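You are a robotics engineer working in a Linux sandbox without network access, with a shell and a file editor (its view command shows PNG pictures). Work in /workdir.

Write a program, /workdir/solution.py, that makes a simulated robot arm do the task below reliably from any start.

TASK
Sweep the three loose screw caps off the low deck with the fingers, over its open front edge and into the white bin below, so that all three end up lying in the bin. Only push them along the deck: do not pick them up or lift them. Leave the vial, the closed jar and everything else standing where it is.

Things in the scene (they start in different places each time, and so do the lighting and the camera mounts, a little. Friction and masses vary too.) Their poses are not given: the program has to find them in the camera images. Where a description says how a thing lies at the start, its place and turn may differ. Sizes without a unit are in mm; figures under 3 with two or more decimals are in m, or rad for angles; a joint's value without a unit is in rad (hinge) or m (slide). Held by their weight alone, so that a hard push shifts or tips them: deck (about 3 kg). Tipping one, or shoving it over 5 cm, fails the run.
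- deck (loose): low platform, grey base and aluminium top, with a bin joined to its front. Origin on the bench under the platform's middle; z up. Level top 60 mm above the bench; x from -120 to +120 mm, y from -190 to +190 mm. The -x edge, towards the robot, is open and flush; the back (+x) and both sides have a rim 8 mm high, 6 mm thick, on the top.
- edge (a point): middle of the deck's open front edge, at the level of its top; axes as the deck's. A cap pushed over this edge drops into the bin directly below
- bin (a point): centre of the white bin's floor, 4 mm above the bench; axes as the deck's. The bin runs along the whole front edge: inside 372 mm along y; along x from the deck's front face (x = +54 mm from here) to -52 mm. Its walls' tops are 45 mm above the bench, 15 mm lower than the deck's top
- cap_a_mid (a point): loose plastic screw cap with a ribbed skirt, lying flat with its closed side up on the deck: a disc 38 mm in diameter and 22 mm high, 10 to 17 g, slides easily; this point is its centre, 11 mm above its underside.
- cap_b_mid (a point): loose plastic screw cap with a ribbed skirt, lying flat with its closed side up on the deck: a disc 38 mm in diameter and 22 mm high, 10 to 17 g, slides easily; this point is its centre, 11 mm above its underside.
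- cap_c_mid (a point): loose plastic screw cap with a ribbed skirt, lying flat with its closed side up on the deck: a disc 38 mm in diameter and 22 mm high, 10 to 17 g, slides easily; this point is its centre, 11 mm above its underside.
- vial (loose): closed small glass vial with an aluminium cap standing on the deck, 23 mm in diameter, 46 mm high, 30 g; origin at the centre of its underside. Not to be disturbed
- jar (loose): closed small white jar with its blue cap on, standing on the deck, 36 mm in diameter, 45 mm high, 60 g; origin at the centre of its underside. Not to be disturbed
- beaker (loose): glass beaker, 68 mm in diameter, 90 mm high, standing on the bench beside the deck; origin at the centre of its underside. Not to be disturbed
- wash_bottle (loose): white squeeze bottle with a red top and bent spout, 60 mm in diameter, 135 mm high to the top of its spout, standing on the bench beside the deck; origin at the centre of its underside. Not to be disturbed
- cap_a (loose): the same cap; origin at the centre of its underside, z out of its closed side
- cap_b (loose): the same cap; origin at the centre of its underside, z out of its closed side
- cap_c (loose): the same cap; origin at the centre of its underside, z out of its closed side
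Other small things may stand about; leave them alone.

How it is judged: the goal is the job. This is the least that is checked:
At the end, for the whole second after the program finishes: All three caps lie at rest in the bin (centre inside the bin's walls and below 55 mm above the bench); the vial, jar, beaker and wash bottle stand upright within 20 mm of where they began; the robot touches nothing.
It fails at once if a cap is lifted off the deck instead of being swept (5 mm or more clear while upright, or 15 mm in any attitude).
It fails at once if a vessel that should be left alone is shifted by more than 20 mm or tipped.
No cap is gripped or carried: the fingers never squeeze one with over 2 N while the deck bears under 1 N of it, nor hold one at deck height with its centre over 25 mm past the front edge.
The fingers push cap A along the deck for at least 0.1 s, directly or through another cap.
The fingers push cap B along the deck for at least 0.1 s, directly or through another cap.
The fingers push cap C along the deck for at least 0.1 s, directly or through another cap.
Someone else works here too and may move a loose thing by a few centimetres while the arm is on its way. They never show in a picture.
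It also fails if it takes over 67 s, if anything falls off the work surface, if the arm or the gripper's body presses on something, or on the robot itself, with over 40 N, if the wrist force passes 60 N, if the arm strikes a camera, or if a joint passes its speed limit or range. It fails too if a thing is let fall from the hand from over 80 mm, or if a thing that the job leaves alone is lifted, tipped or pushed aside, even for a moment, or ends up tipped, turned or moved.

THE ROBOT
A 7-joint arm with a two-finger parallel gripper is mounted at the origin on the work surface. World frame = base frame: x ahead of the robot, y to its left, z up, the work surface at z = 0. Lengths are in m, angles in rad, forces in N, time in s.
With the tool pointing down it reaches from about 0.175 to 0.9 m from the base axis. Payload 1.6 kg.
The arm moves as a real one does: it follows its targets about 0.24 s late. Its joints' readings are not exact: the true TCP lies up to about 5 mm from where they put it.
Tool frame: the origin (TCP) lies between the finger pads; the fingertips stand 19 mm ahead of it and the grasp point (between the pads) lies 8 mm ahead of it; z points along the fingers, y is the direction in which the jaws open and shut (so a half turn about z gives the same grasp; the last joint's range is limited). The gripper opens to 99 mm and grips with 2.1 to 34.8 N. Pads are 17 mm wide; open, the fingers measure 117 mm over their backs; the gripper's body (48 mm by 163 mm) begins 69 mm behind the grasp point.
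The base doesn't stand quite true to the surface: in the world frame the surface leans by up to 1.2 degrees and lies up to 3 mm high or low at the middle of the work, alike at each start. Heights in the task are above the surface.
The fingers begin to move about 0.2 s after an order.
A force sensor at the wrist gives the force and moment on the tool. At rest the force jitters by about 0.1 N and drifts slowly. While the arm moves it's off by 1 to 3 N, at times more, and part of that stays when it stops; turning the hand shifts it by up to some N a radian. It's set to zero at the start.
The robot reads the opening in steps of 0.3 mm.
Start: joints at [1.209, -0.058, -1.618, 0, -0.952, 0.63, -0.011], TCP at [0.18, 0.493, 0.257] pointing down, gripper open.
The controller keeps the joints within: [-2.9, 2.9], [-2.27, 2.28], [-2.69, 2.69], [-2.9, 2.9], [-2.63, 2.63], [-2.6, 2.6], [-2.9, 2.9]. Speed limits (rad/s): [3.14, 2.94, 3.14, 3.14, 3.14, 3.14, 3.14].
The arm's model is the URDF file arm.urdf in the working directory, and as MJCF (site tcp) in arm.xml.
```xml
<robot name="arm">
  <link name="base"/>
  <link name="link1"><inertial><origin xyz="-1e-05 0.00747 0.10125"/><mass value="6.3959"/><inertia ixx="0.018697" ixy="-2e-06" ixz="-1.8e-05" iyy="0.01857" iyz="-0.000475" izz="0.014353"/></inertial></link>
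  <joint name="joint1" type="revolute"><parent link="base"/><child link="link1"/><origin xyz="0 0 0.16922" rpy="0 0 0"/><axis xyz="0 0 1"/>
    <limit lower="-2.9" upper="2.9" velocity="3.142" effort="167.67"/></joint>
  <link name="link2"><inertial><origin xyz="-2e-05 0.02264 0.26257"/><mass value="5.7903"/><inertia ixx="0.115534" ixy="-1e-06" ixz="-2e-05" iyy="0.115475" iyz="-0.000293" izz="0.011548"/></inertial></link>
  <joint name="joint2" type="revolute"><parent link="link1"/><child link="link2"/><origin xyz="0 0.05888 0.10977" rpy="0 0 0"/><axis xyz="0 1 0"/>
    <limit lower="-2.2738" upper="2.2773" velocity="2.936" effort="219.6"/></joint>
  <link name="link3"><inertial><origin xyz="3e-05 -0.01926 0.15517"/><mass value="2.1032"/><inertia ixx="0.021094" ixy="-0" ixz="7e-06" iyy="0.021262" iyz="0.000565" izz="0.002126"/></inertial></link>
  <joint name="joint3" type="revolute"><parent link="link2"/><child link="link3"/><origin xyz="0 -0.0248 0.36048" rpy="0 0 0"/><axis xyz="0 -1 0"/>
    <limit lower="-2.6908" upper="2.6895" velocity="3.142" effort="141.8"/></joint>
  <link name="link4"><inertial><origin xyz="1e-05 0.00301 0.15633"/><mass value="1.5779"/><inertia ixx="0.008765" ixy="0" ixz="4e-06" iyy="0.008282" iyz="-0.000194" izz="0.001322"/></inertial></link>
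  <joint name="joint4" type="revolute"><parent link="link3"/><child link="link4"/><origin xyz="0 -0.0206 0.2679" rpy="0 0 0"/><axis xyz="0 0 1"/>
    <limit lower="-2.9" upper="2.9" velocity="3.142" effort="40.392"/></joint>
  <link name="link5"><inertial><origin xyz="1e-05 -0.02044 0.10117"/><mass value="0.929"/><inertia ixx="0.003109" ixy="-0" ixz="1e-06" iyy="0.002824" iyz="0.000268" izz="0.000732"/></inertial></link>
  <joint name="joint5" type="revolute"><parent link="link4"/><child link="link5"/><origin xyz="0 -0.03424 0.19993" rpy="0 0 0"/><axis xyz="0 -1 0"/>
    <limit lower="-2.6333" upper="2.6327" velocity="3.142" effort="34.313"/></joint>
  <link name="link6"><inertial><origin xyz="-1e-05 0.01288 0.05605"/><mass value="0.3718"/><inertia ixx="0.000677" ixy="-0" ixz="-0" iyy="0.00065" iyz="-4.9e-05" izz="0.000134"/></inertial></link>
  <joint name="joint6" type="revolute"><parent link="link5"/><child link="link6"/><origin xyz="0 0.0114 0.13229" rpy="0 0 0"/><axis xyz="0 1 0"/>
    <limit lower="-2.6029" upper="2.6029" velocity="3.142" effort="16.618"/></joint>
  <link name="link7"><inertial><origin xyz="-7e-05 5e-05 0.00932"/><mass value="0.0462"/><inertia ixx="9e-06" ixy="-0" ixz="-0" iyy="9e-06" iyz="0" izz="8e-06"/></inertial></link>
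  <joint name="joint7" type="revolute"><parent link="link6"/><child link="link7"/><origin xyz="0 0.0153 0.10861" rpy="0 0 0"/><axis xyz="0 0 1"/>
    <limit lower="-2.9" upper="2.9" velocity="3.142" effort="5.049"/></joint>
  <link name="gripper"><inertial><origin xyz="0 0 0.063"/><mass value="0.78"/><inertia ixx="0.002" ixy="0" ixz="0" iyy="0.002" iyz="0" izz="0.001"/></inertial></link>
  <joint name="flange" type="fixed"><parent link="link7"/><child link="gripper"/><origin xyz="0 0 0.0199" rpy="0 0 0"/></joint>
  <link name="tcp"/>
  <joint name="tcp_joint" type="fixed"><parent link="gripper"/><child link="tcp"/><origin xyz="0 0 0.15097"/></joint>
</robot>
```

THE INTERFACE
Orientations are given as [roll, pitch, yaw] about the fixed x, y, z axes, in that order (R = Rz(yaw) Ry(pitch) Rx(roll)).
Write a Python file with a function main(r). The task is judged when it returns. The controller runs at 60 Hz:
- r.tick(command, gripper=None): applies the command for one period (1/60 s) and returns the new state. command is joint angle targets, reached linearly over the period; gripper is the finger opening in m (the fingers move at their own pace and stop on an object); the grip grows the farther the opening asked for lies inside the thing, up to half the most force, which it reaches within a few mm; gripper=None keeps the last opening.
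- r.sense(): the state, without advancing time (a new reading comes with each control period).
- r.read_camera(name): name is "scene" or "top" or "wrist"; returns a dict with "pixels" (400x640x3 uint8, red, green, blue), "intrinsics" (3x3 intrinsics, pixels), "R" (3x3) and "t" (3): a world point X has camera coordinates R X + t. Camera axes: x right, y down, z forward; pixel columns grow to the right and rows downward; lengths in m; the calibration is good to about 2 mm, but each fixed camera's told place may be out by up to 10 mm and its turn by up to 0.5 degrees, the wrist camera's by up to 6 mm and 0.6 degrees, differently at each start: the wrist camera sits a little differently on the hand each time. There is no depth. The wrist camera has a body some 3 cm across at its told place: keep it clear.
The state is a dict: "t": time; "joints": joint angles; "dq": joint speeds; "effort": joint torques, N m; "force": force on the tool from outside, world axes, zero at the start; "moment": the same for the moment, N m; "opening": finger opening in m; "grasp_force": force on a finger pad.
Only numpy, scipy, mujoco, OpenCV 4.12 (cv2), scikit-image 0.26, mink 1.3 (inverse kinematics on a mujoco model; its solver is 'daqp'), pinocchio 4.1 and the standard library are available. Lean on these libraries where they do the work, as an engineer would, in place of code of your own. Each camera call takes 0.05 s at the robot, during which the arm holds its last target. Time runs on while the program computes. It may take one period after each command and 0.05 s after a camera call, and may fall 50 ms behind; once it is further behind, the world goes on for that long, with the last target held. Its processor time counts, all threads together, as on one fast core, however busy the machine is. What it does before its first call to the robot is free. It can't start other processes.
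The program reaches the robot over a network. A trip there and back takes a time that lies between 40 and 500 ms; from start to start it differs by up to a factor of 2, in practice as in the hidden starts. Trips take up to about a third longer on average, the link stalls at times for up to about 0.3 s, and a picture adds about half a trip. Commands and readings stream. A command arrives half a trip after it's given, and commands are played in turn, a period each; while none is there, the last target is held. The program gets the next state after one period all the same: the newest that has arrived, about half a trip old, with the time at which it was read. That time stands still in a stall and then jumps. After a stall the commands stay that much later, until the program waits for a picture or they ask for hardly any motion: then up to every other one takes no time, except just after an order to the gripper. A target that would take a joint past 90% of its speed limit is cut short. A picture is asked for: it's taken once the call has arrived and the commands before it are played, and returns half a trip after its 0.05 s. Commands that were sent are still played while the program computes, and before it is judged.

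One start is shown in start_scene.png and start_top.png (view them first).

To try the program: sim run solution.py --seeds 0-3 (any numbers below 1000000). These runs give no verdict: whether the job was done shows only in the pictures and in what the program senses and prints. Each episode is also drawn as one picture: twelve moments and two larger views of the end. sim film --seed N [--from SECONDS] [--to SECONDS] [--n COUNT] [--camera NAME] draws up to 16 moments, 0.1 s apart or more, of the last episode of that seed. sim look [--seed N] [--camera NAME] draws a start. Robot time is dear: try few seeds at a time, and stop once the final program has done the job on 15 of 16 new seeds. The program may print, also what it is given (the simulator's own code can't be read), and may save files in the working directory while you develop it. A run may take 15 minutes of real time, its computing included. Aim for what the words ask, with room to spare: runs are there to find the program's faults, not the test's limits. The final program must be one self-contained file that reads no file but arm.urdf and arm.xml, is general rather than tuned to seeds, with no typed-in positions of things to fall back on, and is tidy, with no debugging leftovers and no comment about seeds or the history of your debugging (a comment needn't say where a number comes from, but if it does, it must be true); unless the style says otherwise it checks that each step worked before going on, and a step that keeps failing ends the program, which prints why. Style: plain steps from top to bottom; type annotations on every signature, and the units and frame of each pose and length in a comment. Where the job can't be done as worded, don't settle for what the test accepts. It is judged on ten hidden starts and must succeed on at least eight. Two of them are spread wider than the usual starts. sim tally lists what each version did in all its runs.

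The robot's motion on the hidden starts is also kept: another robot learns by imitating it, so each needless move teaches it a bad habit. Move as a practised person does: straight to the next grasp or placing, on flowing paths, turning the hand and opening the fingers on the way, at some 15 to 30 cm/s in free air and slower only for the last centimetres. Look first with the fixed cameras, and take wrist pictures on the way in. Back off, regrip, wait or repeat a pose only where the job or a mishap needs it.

View /workdir/start_scene.png

View /workdir/start_top.png

```bash
cd /workdir; ls -la; cat arm.xml; sim --help; nproc
```

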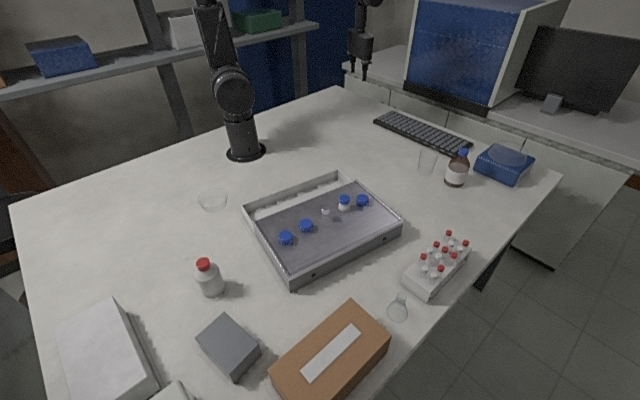

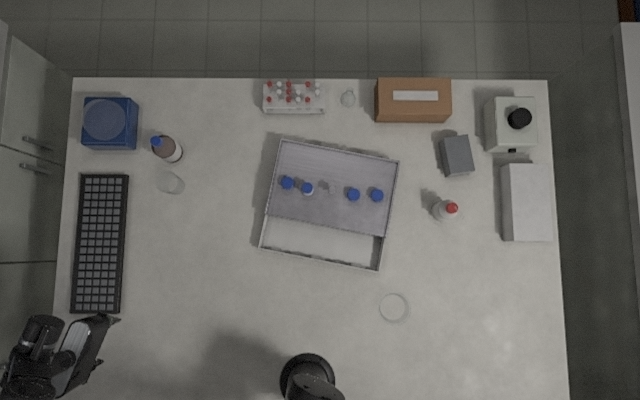

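```text
total 672
drwxr-xr-x  3 agent agent   4096 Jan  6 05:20 .
drwxr-xr-x 23 root  root    4096 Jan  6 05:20 ..
-rw-r--r--  1 agent agent   3472 Jan  1  1970 arm.urdf
-rw-r--r--  1 agent agent   2408 Jan  1  1970 arm.xml
drwxr-xr-x  2 agent agent   4096 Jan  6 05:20 pics
-rw-r--r--  1 agent agent 356025 Jan  1  1970 start_scene.png
-rw-r--r--  1 agent agent 308227 Jan  1  1970 start_top.png
<mujoco model="arm">
  <compiler angle="radian" eulerseq="XYZ"/>
  <worldbody>
    <body name="link1" pos="0 0 0.16922" euler="0 0 0">
      <joint name="joint1" axis="0 0 1" range="-2.9 2.9" armature="4.28"/>
      <inertial pos="-1e-05 0.00747 0.10125" mass="6.3959" fullinertia="0.018697 0.01857 0.014353 -2e-06 -1.8e-05 -0.000475"/>
      <body name="link2" pos="0 0.05888 0.10977" euler="0 0 0">
        <joint name="joint2" axis="0 1 0" range="-2.2738 2.2773" armature="11"/>
        <inertial pos="-2e-05 0.02264 0.26257" mass="5.7903" fullinertia="0.115534 0.115475 0.011548 -1e-06 -2e-05 -0.000293"/>
        <body name="link3" pos="0 -0.0248 0.36048" euler="0 0 0">
          <joint name="joint3" axis="0 -1 0" range="-2.6908 2.6895" armature="3.93"/>
          <inertial pos="3e-05 -0.01926 0.15517" mass="2.1032" fullinertia="0.021094 0.021262 0.002126 -0 7e-06 0.000565"/>
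          <body name="link4" pos="0 -0.0206 0.2679" euler="0 0 0">
            <joint name="joint4" axis="0 0 1" range="-2.9 2.9" armature="0.351"/>
            <inertial pos="1e-05 0.00301 0.15633" mass="1.5779" fullinertia="0.008765 0.008282 0.001322 0 4e-06 -0.000194"/>
            <body name="link5" pos="0 -0.03424 0.19993" euler="0 0 0">
              <joint name="joint5" axis="0 -1 0" range="-2.6333 2.6327" armature="0.252"/>
              <inertial pos="1e-05 -0.02044 0.10117" mass="0.929" fullinertia="0.003109 0.002824 0.000732 -0 1e-06 0.000268"/>
              <body name="link6" pos="0 0.0114 0.13229" euler="0 0 0">
                <joint name="joint6" axis="0 1 0" range="-2.6029 2.6029" armature="0.119"/>
                <inertial pos="-1e-05 0.01288 0.05605" mass="0.3718" fullinertia="0.000677 0.00065 0.000134 -0 -0 -4.9e-05"/>
                <body name="link7" pos="0 0.0153 0.10861" euler="0 0 0">
                  <joint name="joint7" axis="0 0 1" range="-2.9 2.9" armature="0.00923"/>
                  <inertial pos="-7e-05 5e-05 0.00932" mass="0.0462" fullinertia="9e-06 9e-06 8e-06 -0 -0 0"/>
                  <body name="gripper" pos="0 0 0.0199" euler="0 0 0">
                    <inertial pos="0 0 0.063" mass="0.78" diaginertia="0.002 0.002 0.001"/>
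                    <site name="tcp" pos="0 0 0.15097"/>
                  </body>
                </body>
              </body>
            </body>
          </body>
        </body>
      </body>
    </body>
  </worldbody>
</mujoco>usage: sim [-h] {run,look,film,tally} ...

positional arguments:
  {run,look,film,tally}

options:
  -h, --help            show this help message and exit
4
```

```bash
cd /workdir; sim run --help; sim look --help; sim film --help; for s in 0 1 2; do sim look --seed $s --camera top; done; sim look --seed 0 --camera wrist; ls pics
```

```text
usage: sim run [-h] [--seeds SEEDS] [--film] program

positional arguments:
  program

options:
  -h, --help     show this help message and exit
  --seeds SEEDS
  --film
usage: sim look [-h] [--seed SEED] [--camera CAMERA]

options:
  -h, --help       show this help message and exit
  --seed SEED
  --camera CAMERA
usage: sim film [-h] [--seed SEED] [--from START] [--to STOP] [--n N]
                [--camera CAMERA]

options:
  -h, --help       show this help message and exit
  --seed SEED
  --from START
  --to STOP
  --n N
  --camera CAMERA
picture: /workdir/pics/look_1.png
picture: /workdir/pics/look_2.png
picture: /workdir/pics/look_3.png
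picture: /workdir/pics/look_4.png
look_1.png
look_2.png
look_3.png
look_4.png
```

```bash
cd /workdir; for s in 3 4 5 6 7 8 9 10 11; do sim look --seed $s --camera top; done; python -c "
import cv2,numpy as np
ims=[cv2.imread(f'pics/look_{i}.png') for i in [1,2,3,5,6,7,8,9,10,11,12,13]]
print(ims[0].shape)
ims=[cv2.resize(i[70:330,170:490],None,fx=1.5,fy=1.5,interpolation=cv2.INTER_CUBIC) for i in ims]
cv2.imwrite('m.png',np.vstack([np.hstack(ims[k:k+4]) for k in (0,4,8)]))"
```

View /workdir/m.png

View /workdir/pics/look_4.png

```text
picture: /workdir/pics/look_5.png
picture: /workdir/pics/look_6.png
picture: /workdir/pics/look_7.png
picture: /workdir/pics/look_8.png
picture: /workdir/pics/look_9.png
picture: /workdir/pics/look_10.png
picture: /workdir/pics/look_11.png
picture: /workdir/pics/look_12.png
picture: /workdir/pics/look_13.png
(400, 640, 3)
```

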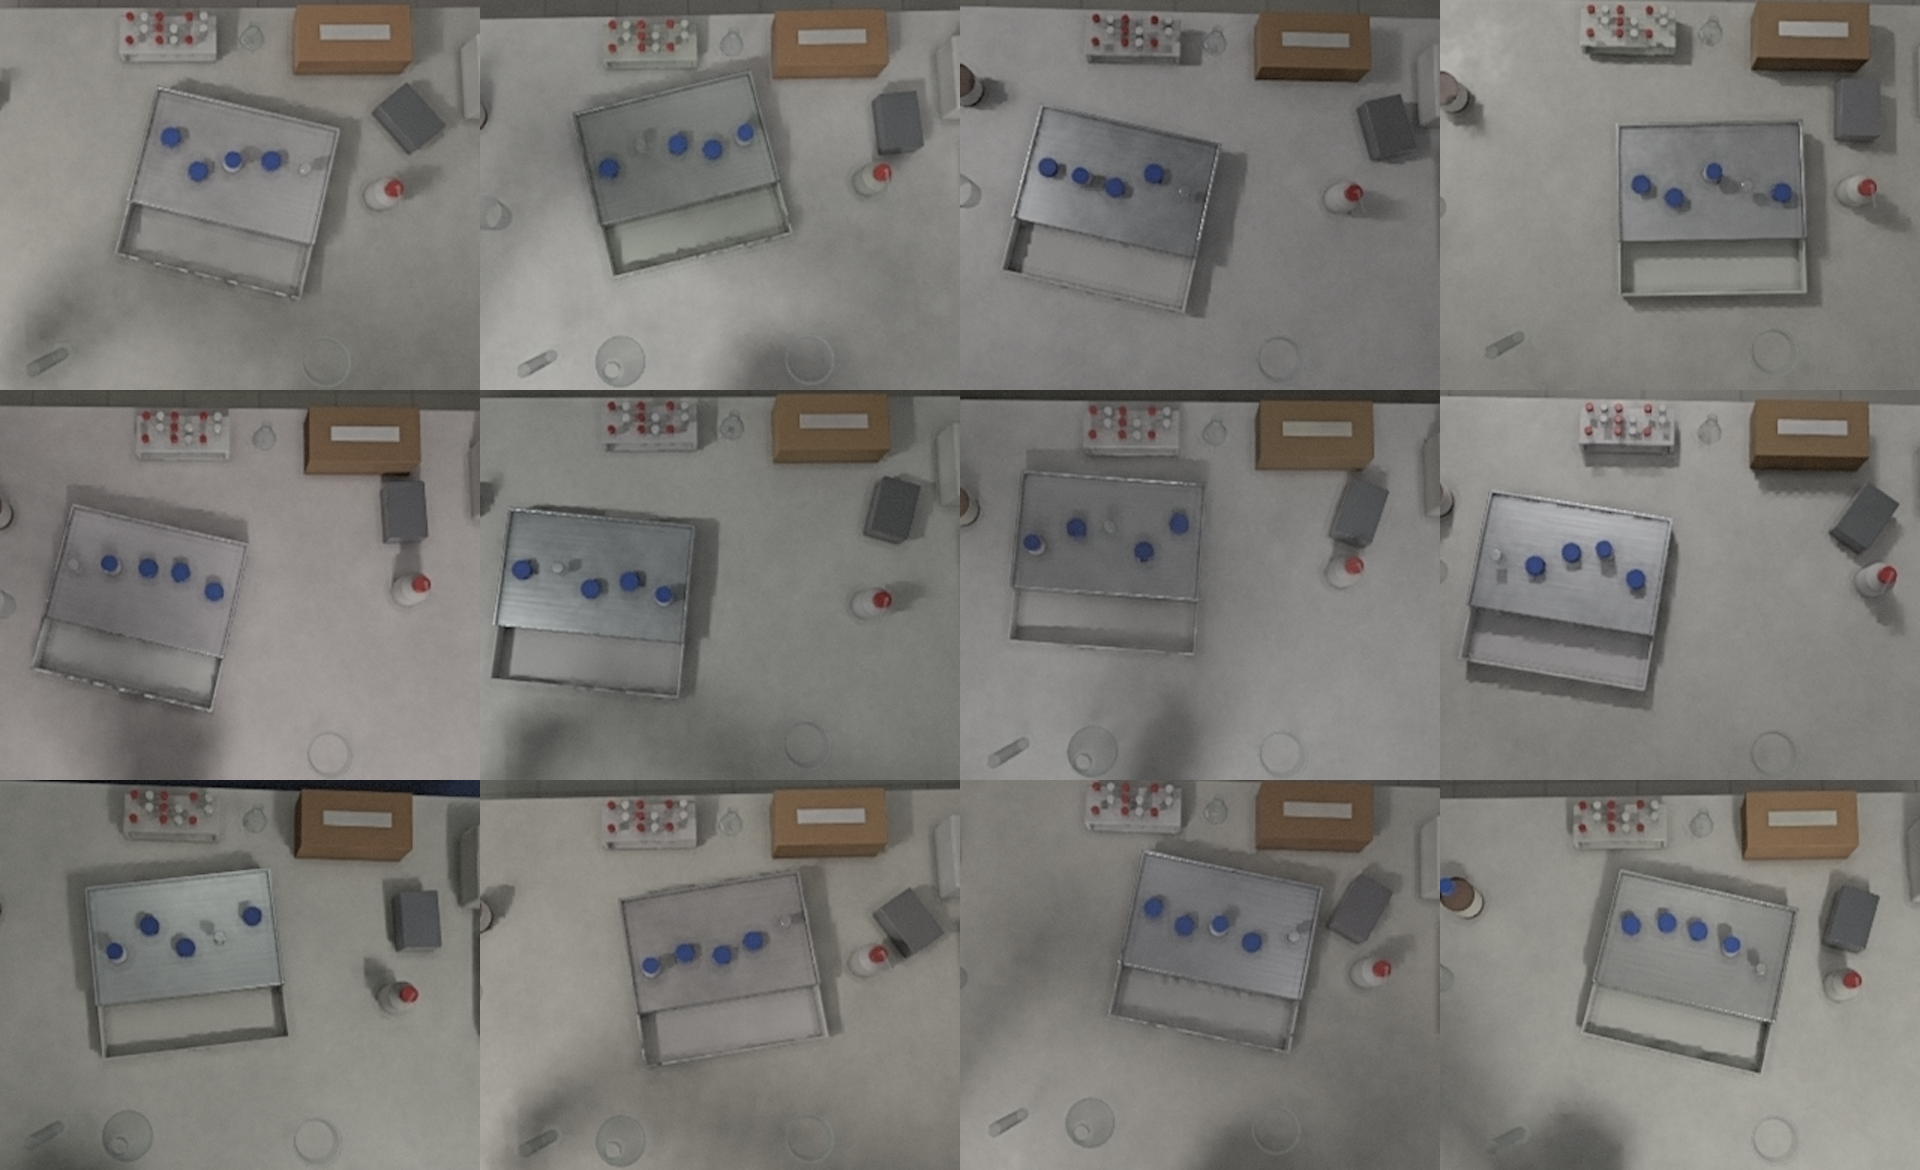

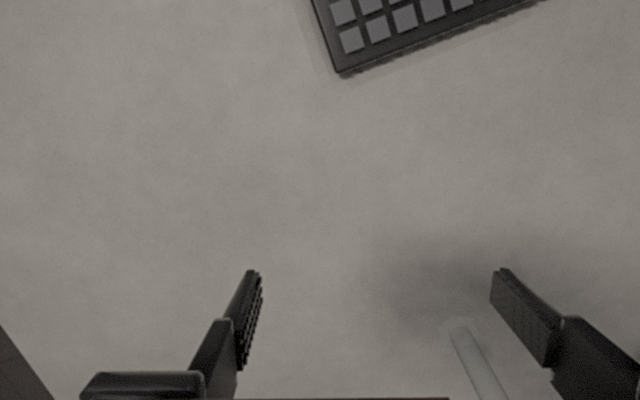

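```bash
cd /workdir; mkdir -p data; cat > probe.py <<'E'
import numpy as np, mujoco, pickle, time
from scipy.spatial.transform import Rotation as Rot
m=mujoco.MjModel.from_xml_path('arm.xml'); d=mujoco.MjData(m)
def fk(q):
    d.qpos[:]=q; mujoco.mj_kinematics(m,d); mujoco.mj_comPos(m,d); return d.site_xpos[0].copy(), d.site_xmat[0].reshape(3,3).copy()
def main(r):
    s=r.sense(); print(s)
    p,R=fk(s['joints']); print(p,R)
    out={}
    for n in ('top','scene','wrist'):
        c=r.read_camera(n); out[n]=c
        print(n,r.sense()['t'],c.keys(),c['intrinsics'],np.array(c['R']),-np.array(c['R']).T@c['t'])
    Rc=np.array(c['R']); print('hand-eye',R.T@Rc.T,R.T@(-Rc.T@c['t']-p))
    out['q']=s['joints']
    pickle.dump(out,open(f'data/start_{int(time.time()*10)}.pkl','wb'))
E
sim run probe.py --seeds 0-1; ls data pics
```

```text
seed 0: ran (1.78 s)
  peaks (forces smoothed over 0.04 s; joint_speed as a share of its limit): {'wrist_N': 0.01, 'joint_speed': 0.0}
  printed:
    {'t': 0.0, 'joints': array([ 1.20868873e+00, -5.75940581e-02, -1.61847811e+00,  5.79514632e-05,
           -9.51944892e-01,  6.29784393e-01, -1.12896975e-02]), 'dq': array([-0.00143363, -0.00063819, -0.00122685, -0.00030989,  0.00218214,
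            0.00405061,  0.0002859 ]), 'effort': array([ 2.48772602e-01, -2.09405025e+01,  2.10656621e+01, -4.93658876e-01,
            1.44961485e+00,  1.81543344e-02,  3.17014629e-02]), 'force': array([0., 0., 0.]), 'moment': array([-0.0026872 , -0.00173818, -0.00404198]), 'grasp_force': 0.0, 'opening': 0.09924200000000001}
    [0.18025365 0.49267201 0.25703896] [[-3.43665223e-01 -9.39092137e-01 -4.15761530e-04]
     [-9.39091675e-01  3.43665467e-01 -9.33962290e-04]
     [ 1.01995952e-03  6.94678331e-05 -9.99999477e-01]]
    top 0.125 dict_keys(['pixels', 'intrinsics', 'R', 't']) [[386.11110468   0.         314.777932  ]
     [  0.         386.11110468 203.95187832]
     [  0.           0.           1.        ]] [[-0.01016478 -0.99994272 -0.00335259]
     [-0.99091313  0.01052257 -0.13409115]
     [ 0.13411874  0.00195912 -0.99096333]] [ 0.39109    -0.05292323  1.20216788]
    scene 0.2917 dict_keys(['pixels', 'intrinsics', 'R', 't']) [[310.92614609   0.         321.4615486 ]
     [  0.         310.92614609 199.81548318]
     [  0.           0.           1.        ]] [[ 0.66903795  0.74304577  0.01646852]
     [ 0.50759133 -0.44062492 -0.74040578]
     [-0.54289895  0.50371884 -0.67195838]] [ 1.06274221 -0.53126259  0.72910081]
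    wrist 0.45 dict_keys(['pixels', 'intrinsics', 'R', 't']) [[380.9154995    0.         322.26343094]
     [  0.         380.9154995  203.12049649]
     [  0.           0.           1.        ]] [[ 9.39561275e-01 -3.42380728e-01  2.17360033e-04]
     [-3.27117169e-01 -8.97487211e-01  2.95822689e-01]
     [-1.01088910e-01 -2.78014645e-01 -9.55242843e-01]] [0.18730783 0.5761545  0.38624832]
    hand-eye [[-1.36742187e-03  9.55543290e-01  2.94847673e-01]
     [-9.99999024e-01 -1.22165002e-03 -6.78591265e-04]
     [-2.88222664e-04 -2.94848313e-01  9.55544028e-01]] [-0.08069021  0.0220745  -0.1292902 ]
seed 1: ran (1.69 s)
  peaks (forces smoothed over 0.04 s; joint_speed as a share of its limit): {'wrist_N': 0.01, 'joint_speed': 0.0}
  printed:
    {'t': 0.0, 'joints': array([ 1.20869534e+00, -5.75880035e-02, -1.61848732e+00,  5.13752698e-05,
           -9.51943026e-01,  6.29801868e-01, -1.13027560e-02]), 'dq': array([-1.20861827e-03, -6.67509007e-05,  1.70880897e-03,  1.02124098e-03,
            2.37528694e-03,  2.88264852e-03,  7.26732762e-04]), 'effort': array([  0.25339624, -20.90609823,  21.08220148,  -0.45270443,
             1.48026174,   0.03136799,   0.03116278]), 'force': array([0., 0., 0.]), 'moment': array([ 0.00398866, -0.00912588,  0.00269998]), 'grasp_force': 0.0, 'opening': 0.09924200000000001}
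    [0.18025001 0.49266499 0.25703096] [[-3.43646811e-01 -9.39098873e-01 -4.20543764e-04]
     [-9.39098379e-01  3.43647062e-01 -9.65169065e-04]
     [ 1.05090781e-03  6.32546958e-05 -9.99999446e-01]]
    top 0.1 dict_keys(['pixels', 'intrinsics', 'R', 't']) [[386.11110468   0.         314.777932  ]
     [  0.         386.11110468 203.95187832]
     [  0.           0.           1.        ]] [[-0.01976732 -0.99974298 -0.0111007 ]
     [-0.98943707  0.02115592 -0.14341101]
     [ 0.14360899  0.0081486  -0.98960096]] [ 0.36837665 -0.04092641  1.21977828]
    scene 0.2333 dict_keys(['pixels', 'intrinsics', 'R', 't']) [[310.92614609   0.         321.4615486 ]
     [  0.         310.92614609 199.81548318]
     [  0.           0.           1.        ]] [[ 0.6844533   0.72869324  0.02301843]
     [ 0.48077545 -0.42740186 -0.76562564]
     [-0.5480681   0.53510169 -0.64287443]] [ 1.06788514 -0.55130417  0.68686903]
    wrist 0.3667 dict_keys(['pixels', 'intrinsics', 'R', 't']) [[380.9154995    0.         322.26343094]
     [  0.         380.9154995  203.12049649]
     [  0.           0.           1.        ]] [[ 9.39561265e-01 -3.42380757e-01  2.17336522e-04]
     [-3.27117047e-01 -8.97486809e-01  2.95824045e-01]
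     [-1.01089404e-01 -2.78015909e-01 -9.55242423e-01]] [0.18729903 0.57615896 0.38625147]
    hand-eye [[-1.34779013e-03  9.55552021e-01  2.94819469e-01]
     [-9.99999052e-01 -1.20474318e-03 -6.66828649e-04]
     [-2.82007717e-04 -2.94820088e-01  9.55552739e-01]] [-0.08069563  0.02208091 -0.12930399]
2 run
data:
start_17992129433.pkl
start_17992129434.pkl

pics:
look_1.png
look_10.png
look_11.png
look_12.png
look_13.png
look_2.png
look_3.png
look_4.png
look_5.png
look_6.png
look_7.png
look_8.png
look_9.png
```

```bash
cd /workdir; python -c "
import cv2,numpy as np,pickle,glob
rows=[]
for f in sorted(glob.glob('data/start*')):
    d=pickle.load(open(f,'rb'))
    a=d['top']['pixels'][105:285,230:420];b=d['scene']['pixels'][140:320,220:440]
    rows.append(cv2.resize(np.hstack([a,b]),None,fx=4,fy=4,interpolation=cv2.INTER_CUBIC)[...,::-1])
cv2.imwrite('m.png',np.vstack(rows))"
```

View /workdir/m.png

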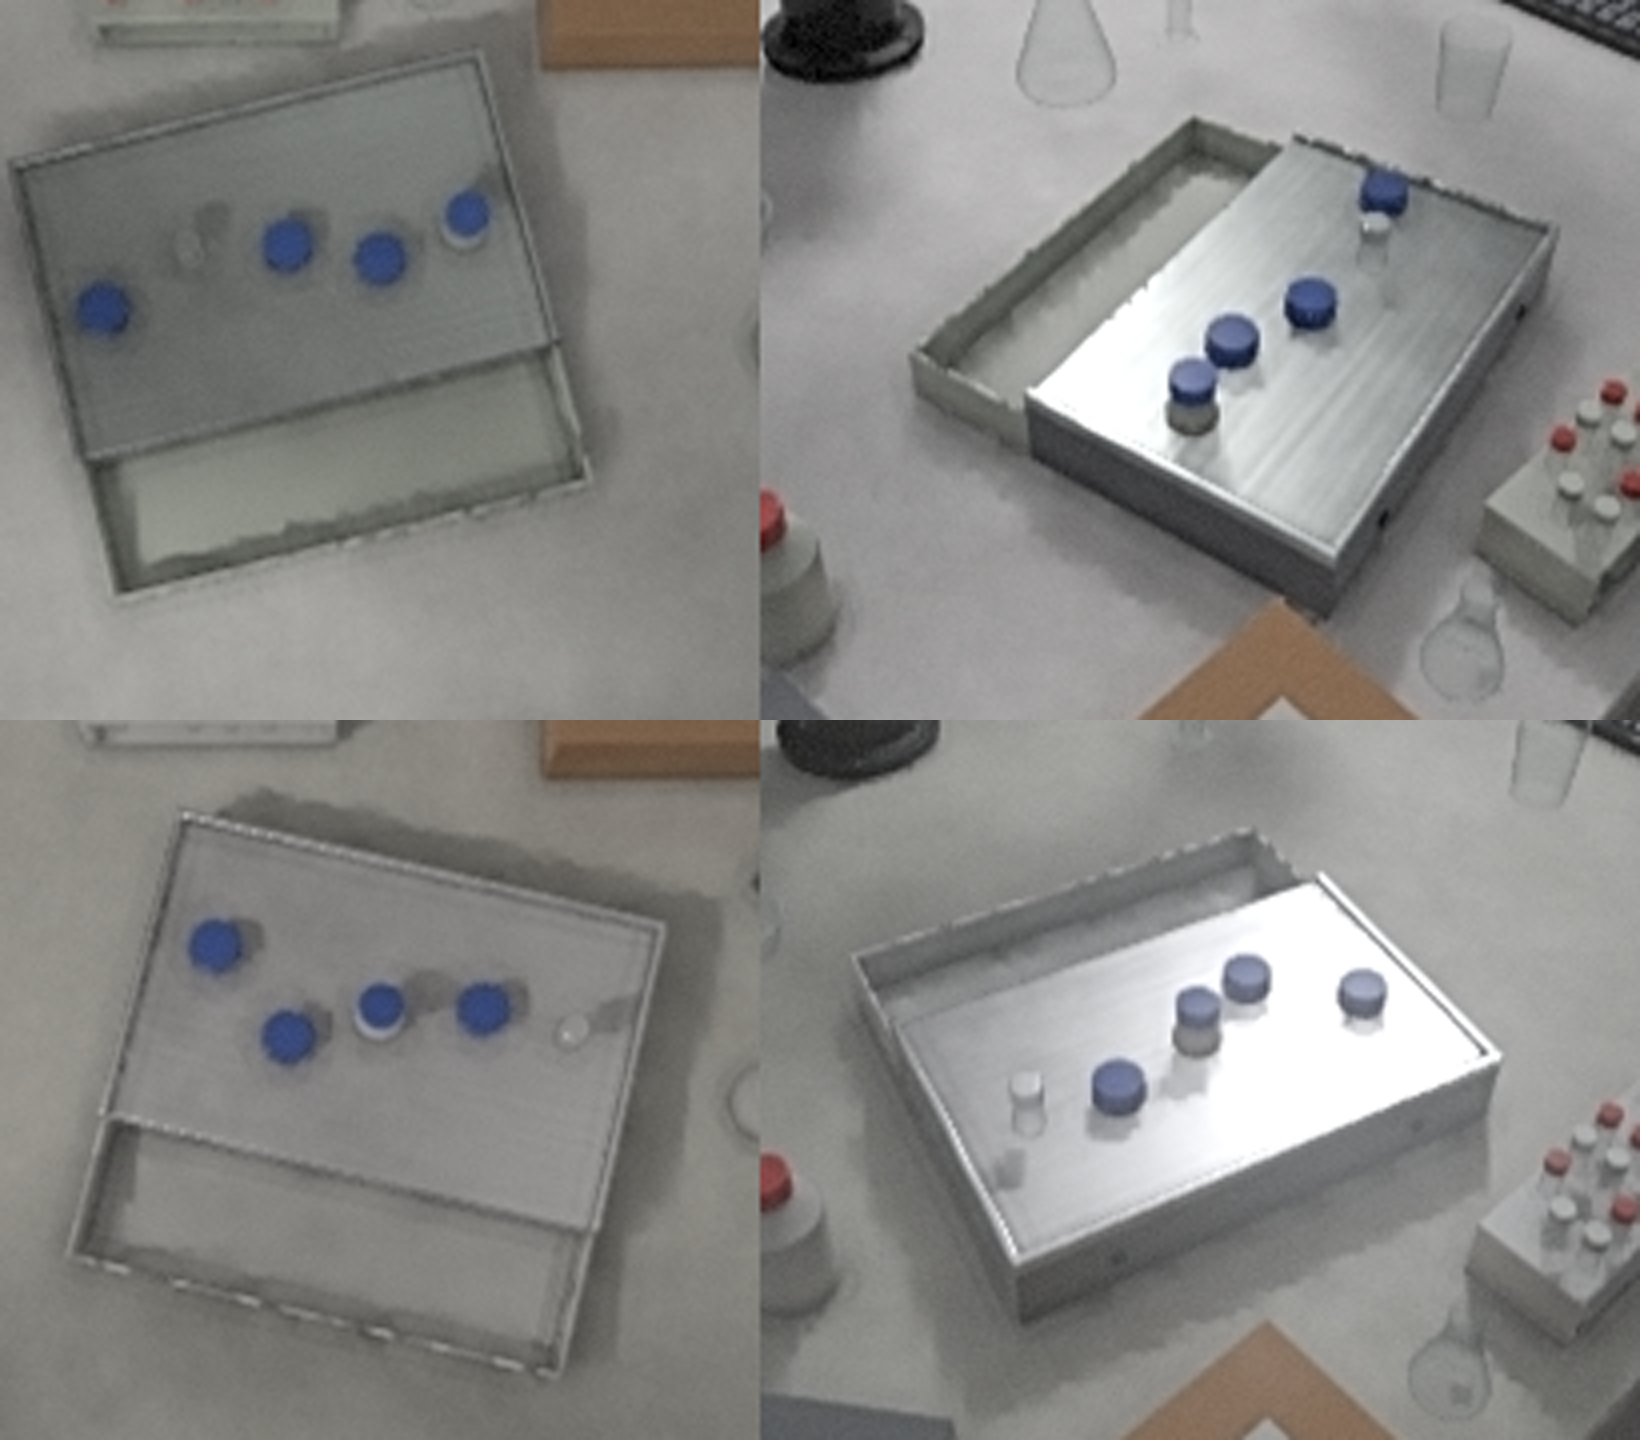

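```bash
cd /workdir; cat > base.py <<'E'
import numpy as np, cv2, mujoco, pickle, time
from scipy.spatial.transform import Rotation as Rot
m=mujoco.MjModel.from_xml_path('arm.xml'); d=mujoco.MjData(m)
def fk(q):
    d.qpos[:]=q; mujoco.mj_kinematics(m,d); mujoco.mj_comPos(m,d); return d.site_xpos[0].copy(), d.site_xmat[0].reshape(3,3).copy()
def Rtool(h): return np.array([[-np.cos(h),-np.sin(h),0],[-np.sin(h),np.cos(h),0],[0,0,-1.]])
def ik(q,p,h):
    q=q.copy();J=np.zeros((6,7))
    for i in range(3):
        p0,R0=fk(q); mujoco.mj_jacSite(m,d,J[:3],J[3:],0)
        e=np.r_[p-p0,Rot.from_matrix(Rtool(h)@R0.T).as_rotvec()]
        q+=J.T@np.linalg.solve(J@J.T+1e-6*np.eye(6),e)
    return q
def proj(c,X):
    Y=(np.asarray(X)@np.array(c['R']).T+c['t'])@np.array(c['intrinsics']).T
    return Y[...,:2]/Y[...,2:]
def back(c,uv,z):
    R=np.array(c['R']);o=-R.T@c['t'];v=R.T@np.linalg.solve(c['intrinsics'],[uv[0],uv[1],1]);return o+v*(z-o[2])/v[2]
def blue(im):
    f=im.astype(np.float32);return (f[...,2]-(f[...,0]+f[...,1])/2)/(f.sum(2)/3+20)
def rectify(c,img,x,y,yaw,z,half,step):
    cs,sn=np.cos(yaw),np.sin(yaw)
    A=np.array([[cs*step,-sn*step,x-half*(cs-sn)],[sn*step,cs*step,y-half*(sn+cs)],[0,0,z],[0,0,1]])
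    H=np.array(c['intrinsics'])@np.c_[c['R'],c['t']]@A
    n=int(round(2*half/step))+1
    return cv2.warpPerspective(img,H,(n,n),flags=cv2.INTER_LINEAR|cv2.WARP_INVERSE_MAP,borderMode=cv2.BORDER_REPLICATE)
def blobs(c):
    n,l,st,ce=cv2.connectedComponentsWithStats((blue(c['pixels'])>0.3).astype(np.uint8))
    return np.array([back(c,ce[i],0.082)[:2] for i in range(1,n) if 70<st[i,4]<260])
def coarse(c):
    P=blobs(c); D=np.linalg.norm(P[:,None]-P,axis=2); k=np.argmin(np.sort(D,1)[:,:4].sum(1)); ctr=P[np.argsort(D[k])[:4]].mean(0)
    g=np.log(cv2.cvtColor(c['pixels'],cv2.COLOR_RGB2GRAY).astype(np.float32)+10)
    best=(-1,)
    st=0.003;half=0.33
    for yaw in np.radians(np.arange(-44,45,1.5)):
        I=rectify(c,g,*ctr,yaw,0.062,half,st)
        gx=np.minimum(np.abs(cv2.Sobel(I,-1,1,0))/8,.04);gy=np.minimum(np.abs(cv2.Sobel(I,-1,0,1))/8,.04)
        ex=cv2.blur(gx-gy,(3,125));ey=cv2.blur(gy-gx,(115,3))
        def sh(E,dx,dy):
            i,j=110+round(dy/st),110+round(dx/st);return E[i-30:i+31,j-30:j+31]
        S=sh(ex,.118,0)+sh(ex,-.12,0)+sh(ex,-.226,0)+sh(ey,-.054,.187)+sh(ey,-.054,-.187)
        i,j=np.unravel_index(S.argmax(),S.shape)
        if S.max()>best[0]:
            u,v=(j-30)*st,(i-30)*st
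            best=(S.max(),ctr[0]+np.cos(yaw)*u-np.sin(yaw)*v,ctr[1]+np.sin(yaw)*u+np.cos(yaw)*v,yaw)
    return best
def W(pose,P):
    P=np.array(P,float);c,s=np.cos(pose[2]),np.sin(pose[2]);Q=P.copy()
    Q[...,0]=pose[0]+c*P[...,0]-s*P[...,1];Q[...,1]=pose[1]+s*P[...,0]+c*P[...,1];return Q
E
cat > t1.py <<'E'
from base import *
import glob
c=pickle.load(open(sorted(glob.glob('data/start*'))[0],'rb'))['top']
out=[]
for i in [1,2,3,5,6,7,8,9,10,11,12,13]:
    c['pixels']=cv2.imread(f'pics/look_{i}.png')[...,::-1].copy()
    t=time.time();b=coarse(c);print(np.round(b,3),time.time()-t)
    im=cv2.resize(c['pixels'][...,::-1],None,fx=2,fy=2)
    for x,y,z in [(.12,.19,.068),(.12,-.19,.068),(-.12,.19,.068),(-.12,-.19,.068),(-.23,.19,.045),(-.23,-.19,.045)]:
        cv2.circle(im,tuple((proj(c,W(b[1:],[x,y,z]))*2+.5).round().astype(int).tolist()),2,(0,0,255),-1)
    out.append(im[180:600,350:850])
cv2.imwrite('m.png',np.vstack([np.hstack(out[k:k+4]) for k in (0,4,8)]))
E
python t1.py
cat > probe.py <<'E'
exec(open('base.py').read())
def main(r):
    s=r.sense();q=np.array(s['joints']);p,R=fk(q);h=np.arctan2(-R[1,0],-R[0,0])
    log=[]
    def pic(n):
        c=r.read_camera(n);s=r.sense();c.update(name=n,q=s['joints'],time=s['t'],opening=s['opening'],qc=q.copy());log.append(c);return c
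    top=pic('top');pic('scene');pic('wrist')
    pose=coarse(top)[1:];print(pose)
    def go(P,H,T,g=0.026,guard=False):
        nonlocal q,p,h
        p0,h0=p.copy(),h;n=int(T*60);f0=r.sense()['force'][2]
        for i in range(1,n+1):
            u=i/n
            if not guard:u=u*u*(3-2*u)
            p=p0+(P-p0)*u;h=h0+(H-h0)*u;q=ik(q,p,h);s=r.tick(q,g)
            if guard and s['force'][2]-f0>2.0:
                print('touch tip',np.round(fk(s['joints'])[0]-[0,0,.019],4),s['force'],f0);return
    def hold(T):
        for i in range(int(T*60)):r.tick(q)
    go(W(pose,[-.02,0,.28]),pose[2],2.6);pic('wrist');hold(.4);pic('wrist')
    go(W(pose,[.06,.07,.15]),pose[2],1.0);pic('wrist');hold(.4);pic('wrist');pic('scene');pic('top')
    for x,y in [(.085,.12),(.085,-.12),(-.09,-.12)]:
        go(W(pose,[x,y,.15]),pose[2],1.0);pic('wrist')
        go(W(pose,[x,y,.092]),pose[2],.7);hold(.3);pic('wrist')
        go(W(pose,[x,y,.066]),pose[2],2,guard=True)
        go(W(pose,[x,y,.15]),pose[2],.6)
    pic('scene');pic('top')
    pickle.dump(log,open(f'data/probe_{int(pose[0]*1e4)}.pkl','wb'))
E
```

View /workdir/m.png

```text
[ 0.105  0.608 -0.071 -0.244] 0.04040217399597168
[0.109 0.652 0.01  0.227] 0.036658287048339844
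[ 0.097  0.584  0.082 -0.244] 0.03692626953125
[ 0.134  0.577 -0.143 -0.009] 0.03643989562988281
[ 0.089  0.558  0.121 -0.244] 0.036338090896606445
[ 0.109  0.57   0.173 -0.113] 0.03664517402648926
[ 0.098  0.652  0.106 -0.087] 0.03716325759887695
[ 0.1    0.594  0.141 -0.192] 0.036432504653930664
[0.113 0.631 0.039 0.096] 0.03740072250366211
[ 0.105  0.613 -0.078  0.148] 0.03736734390258789
[ 0.099  0.653 -0.127 -0.218] 0.03792214393615723
[ 0.094  0.614 -0.105 -0.244] 0.037809133529663086
```

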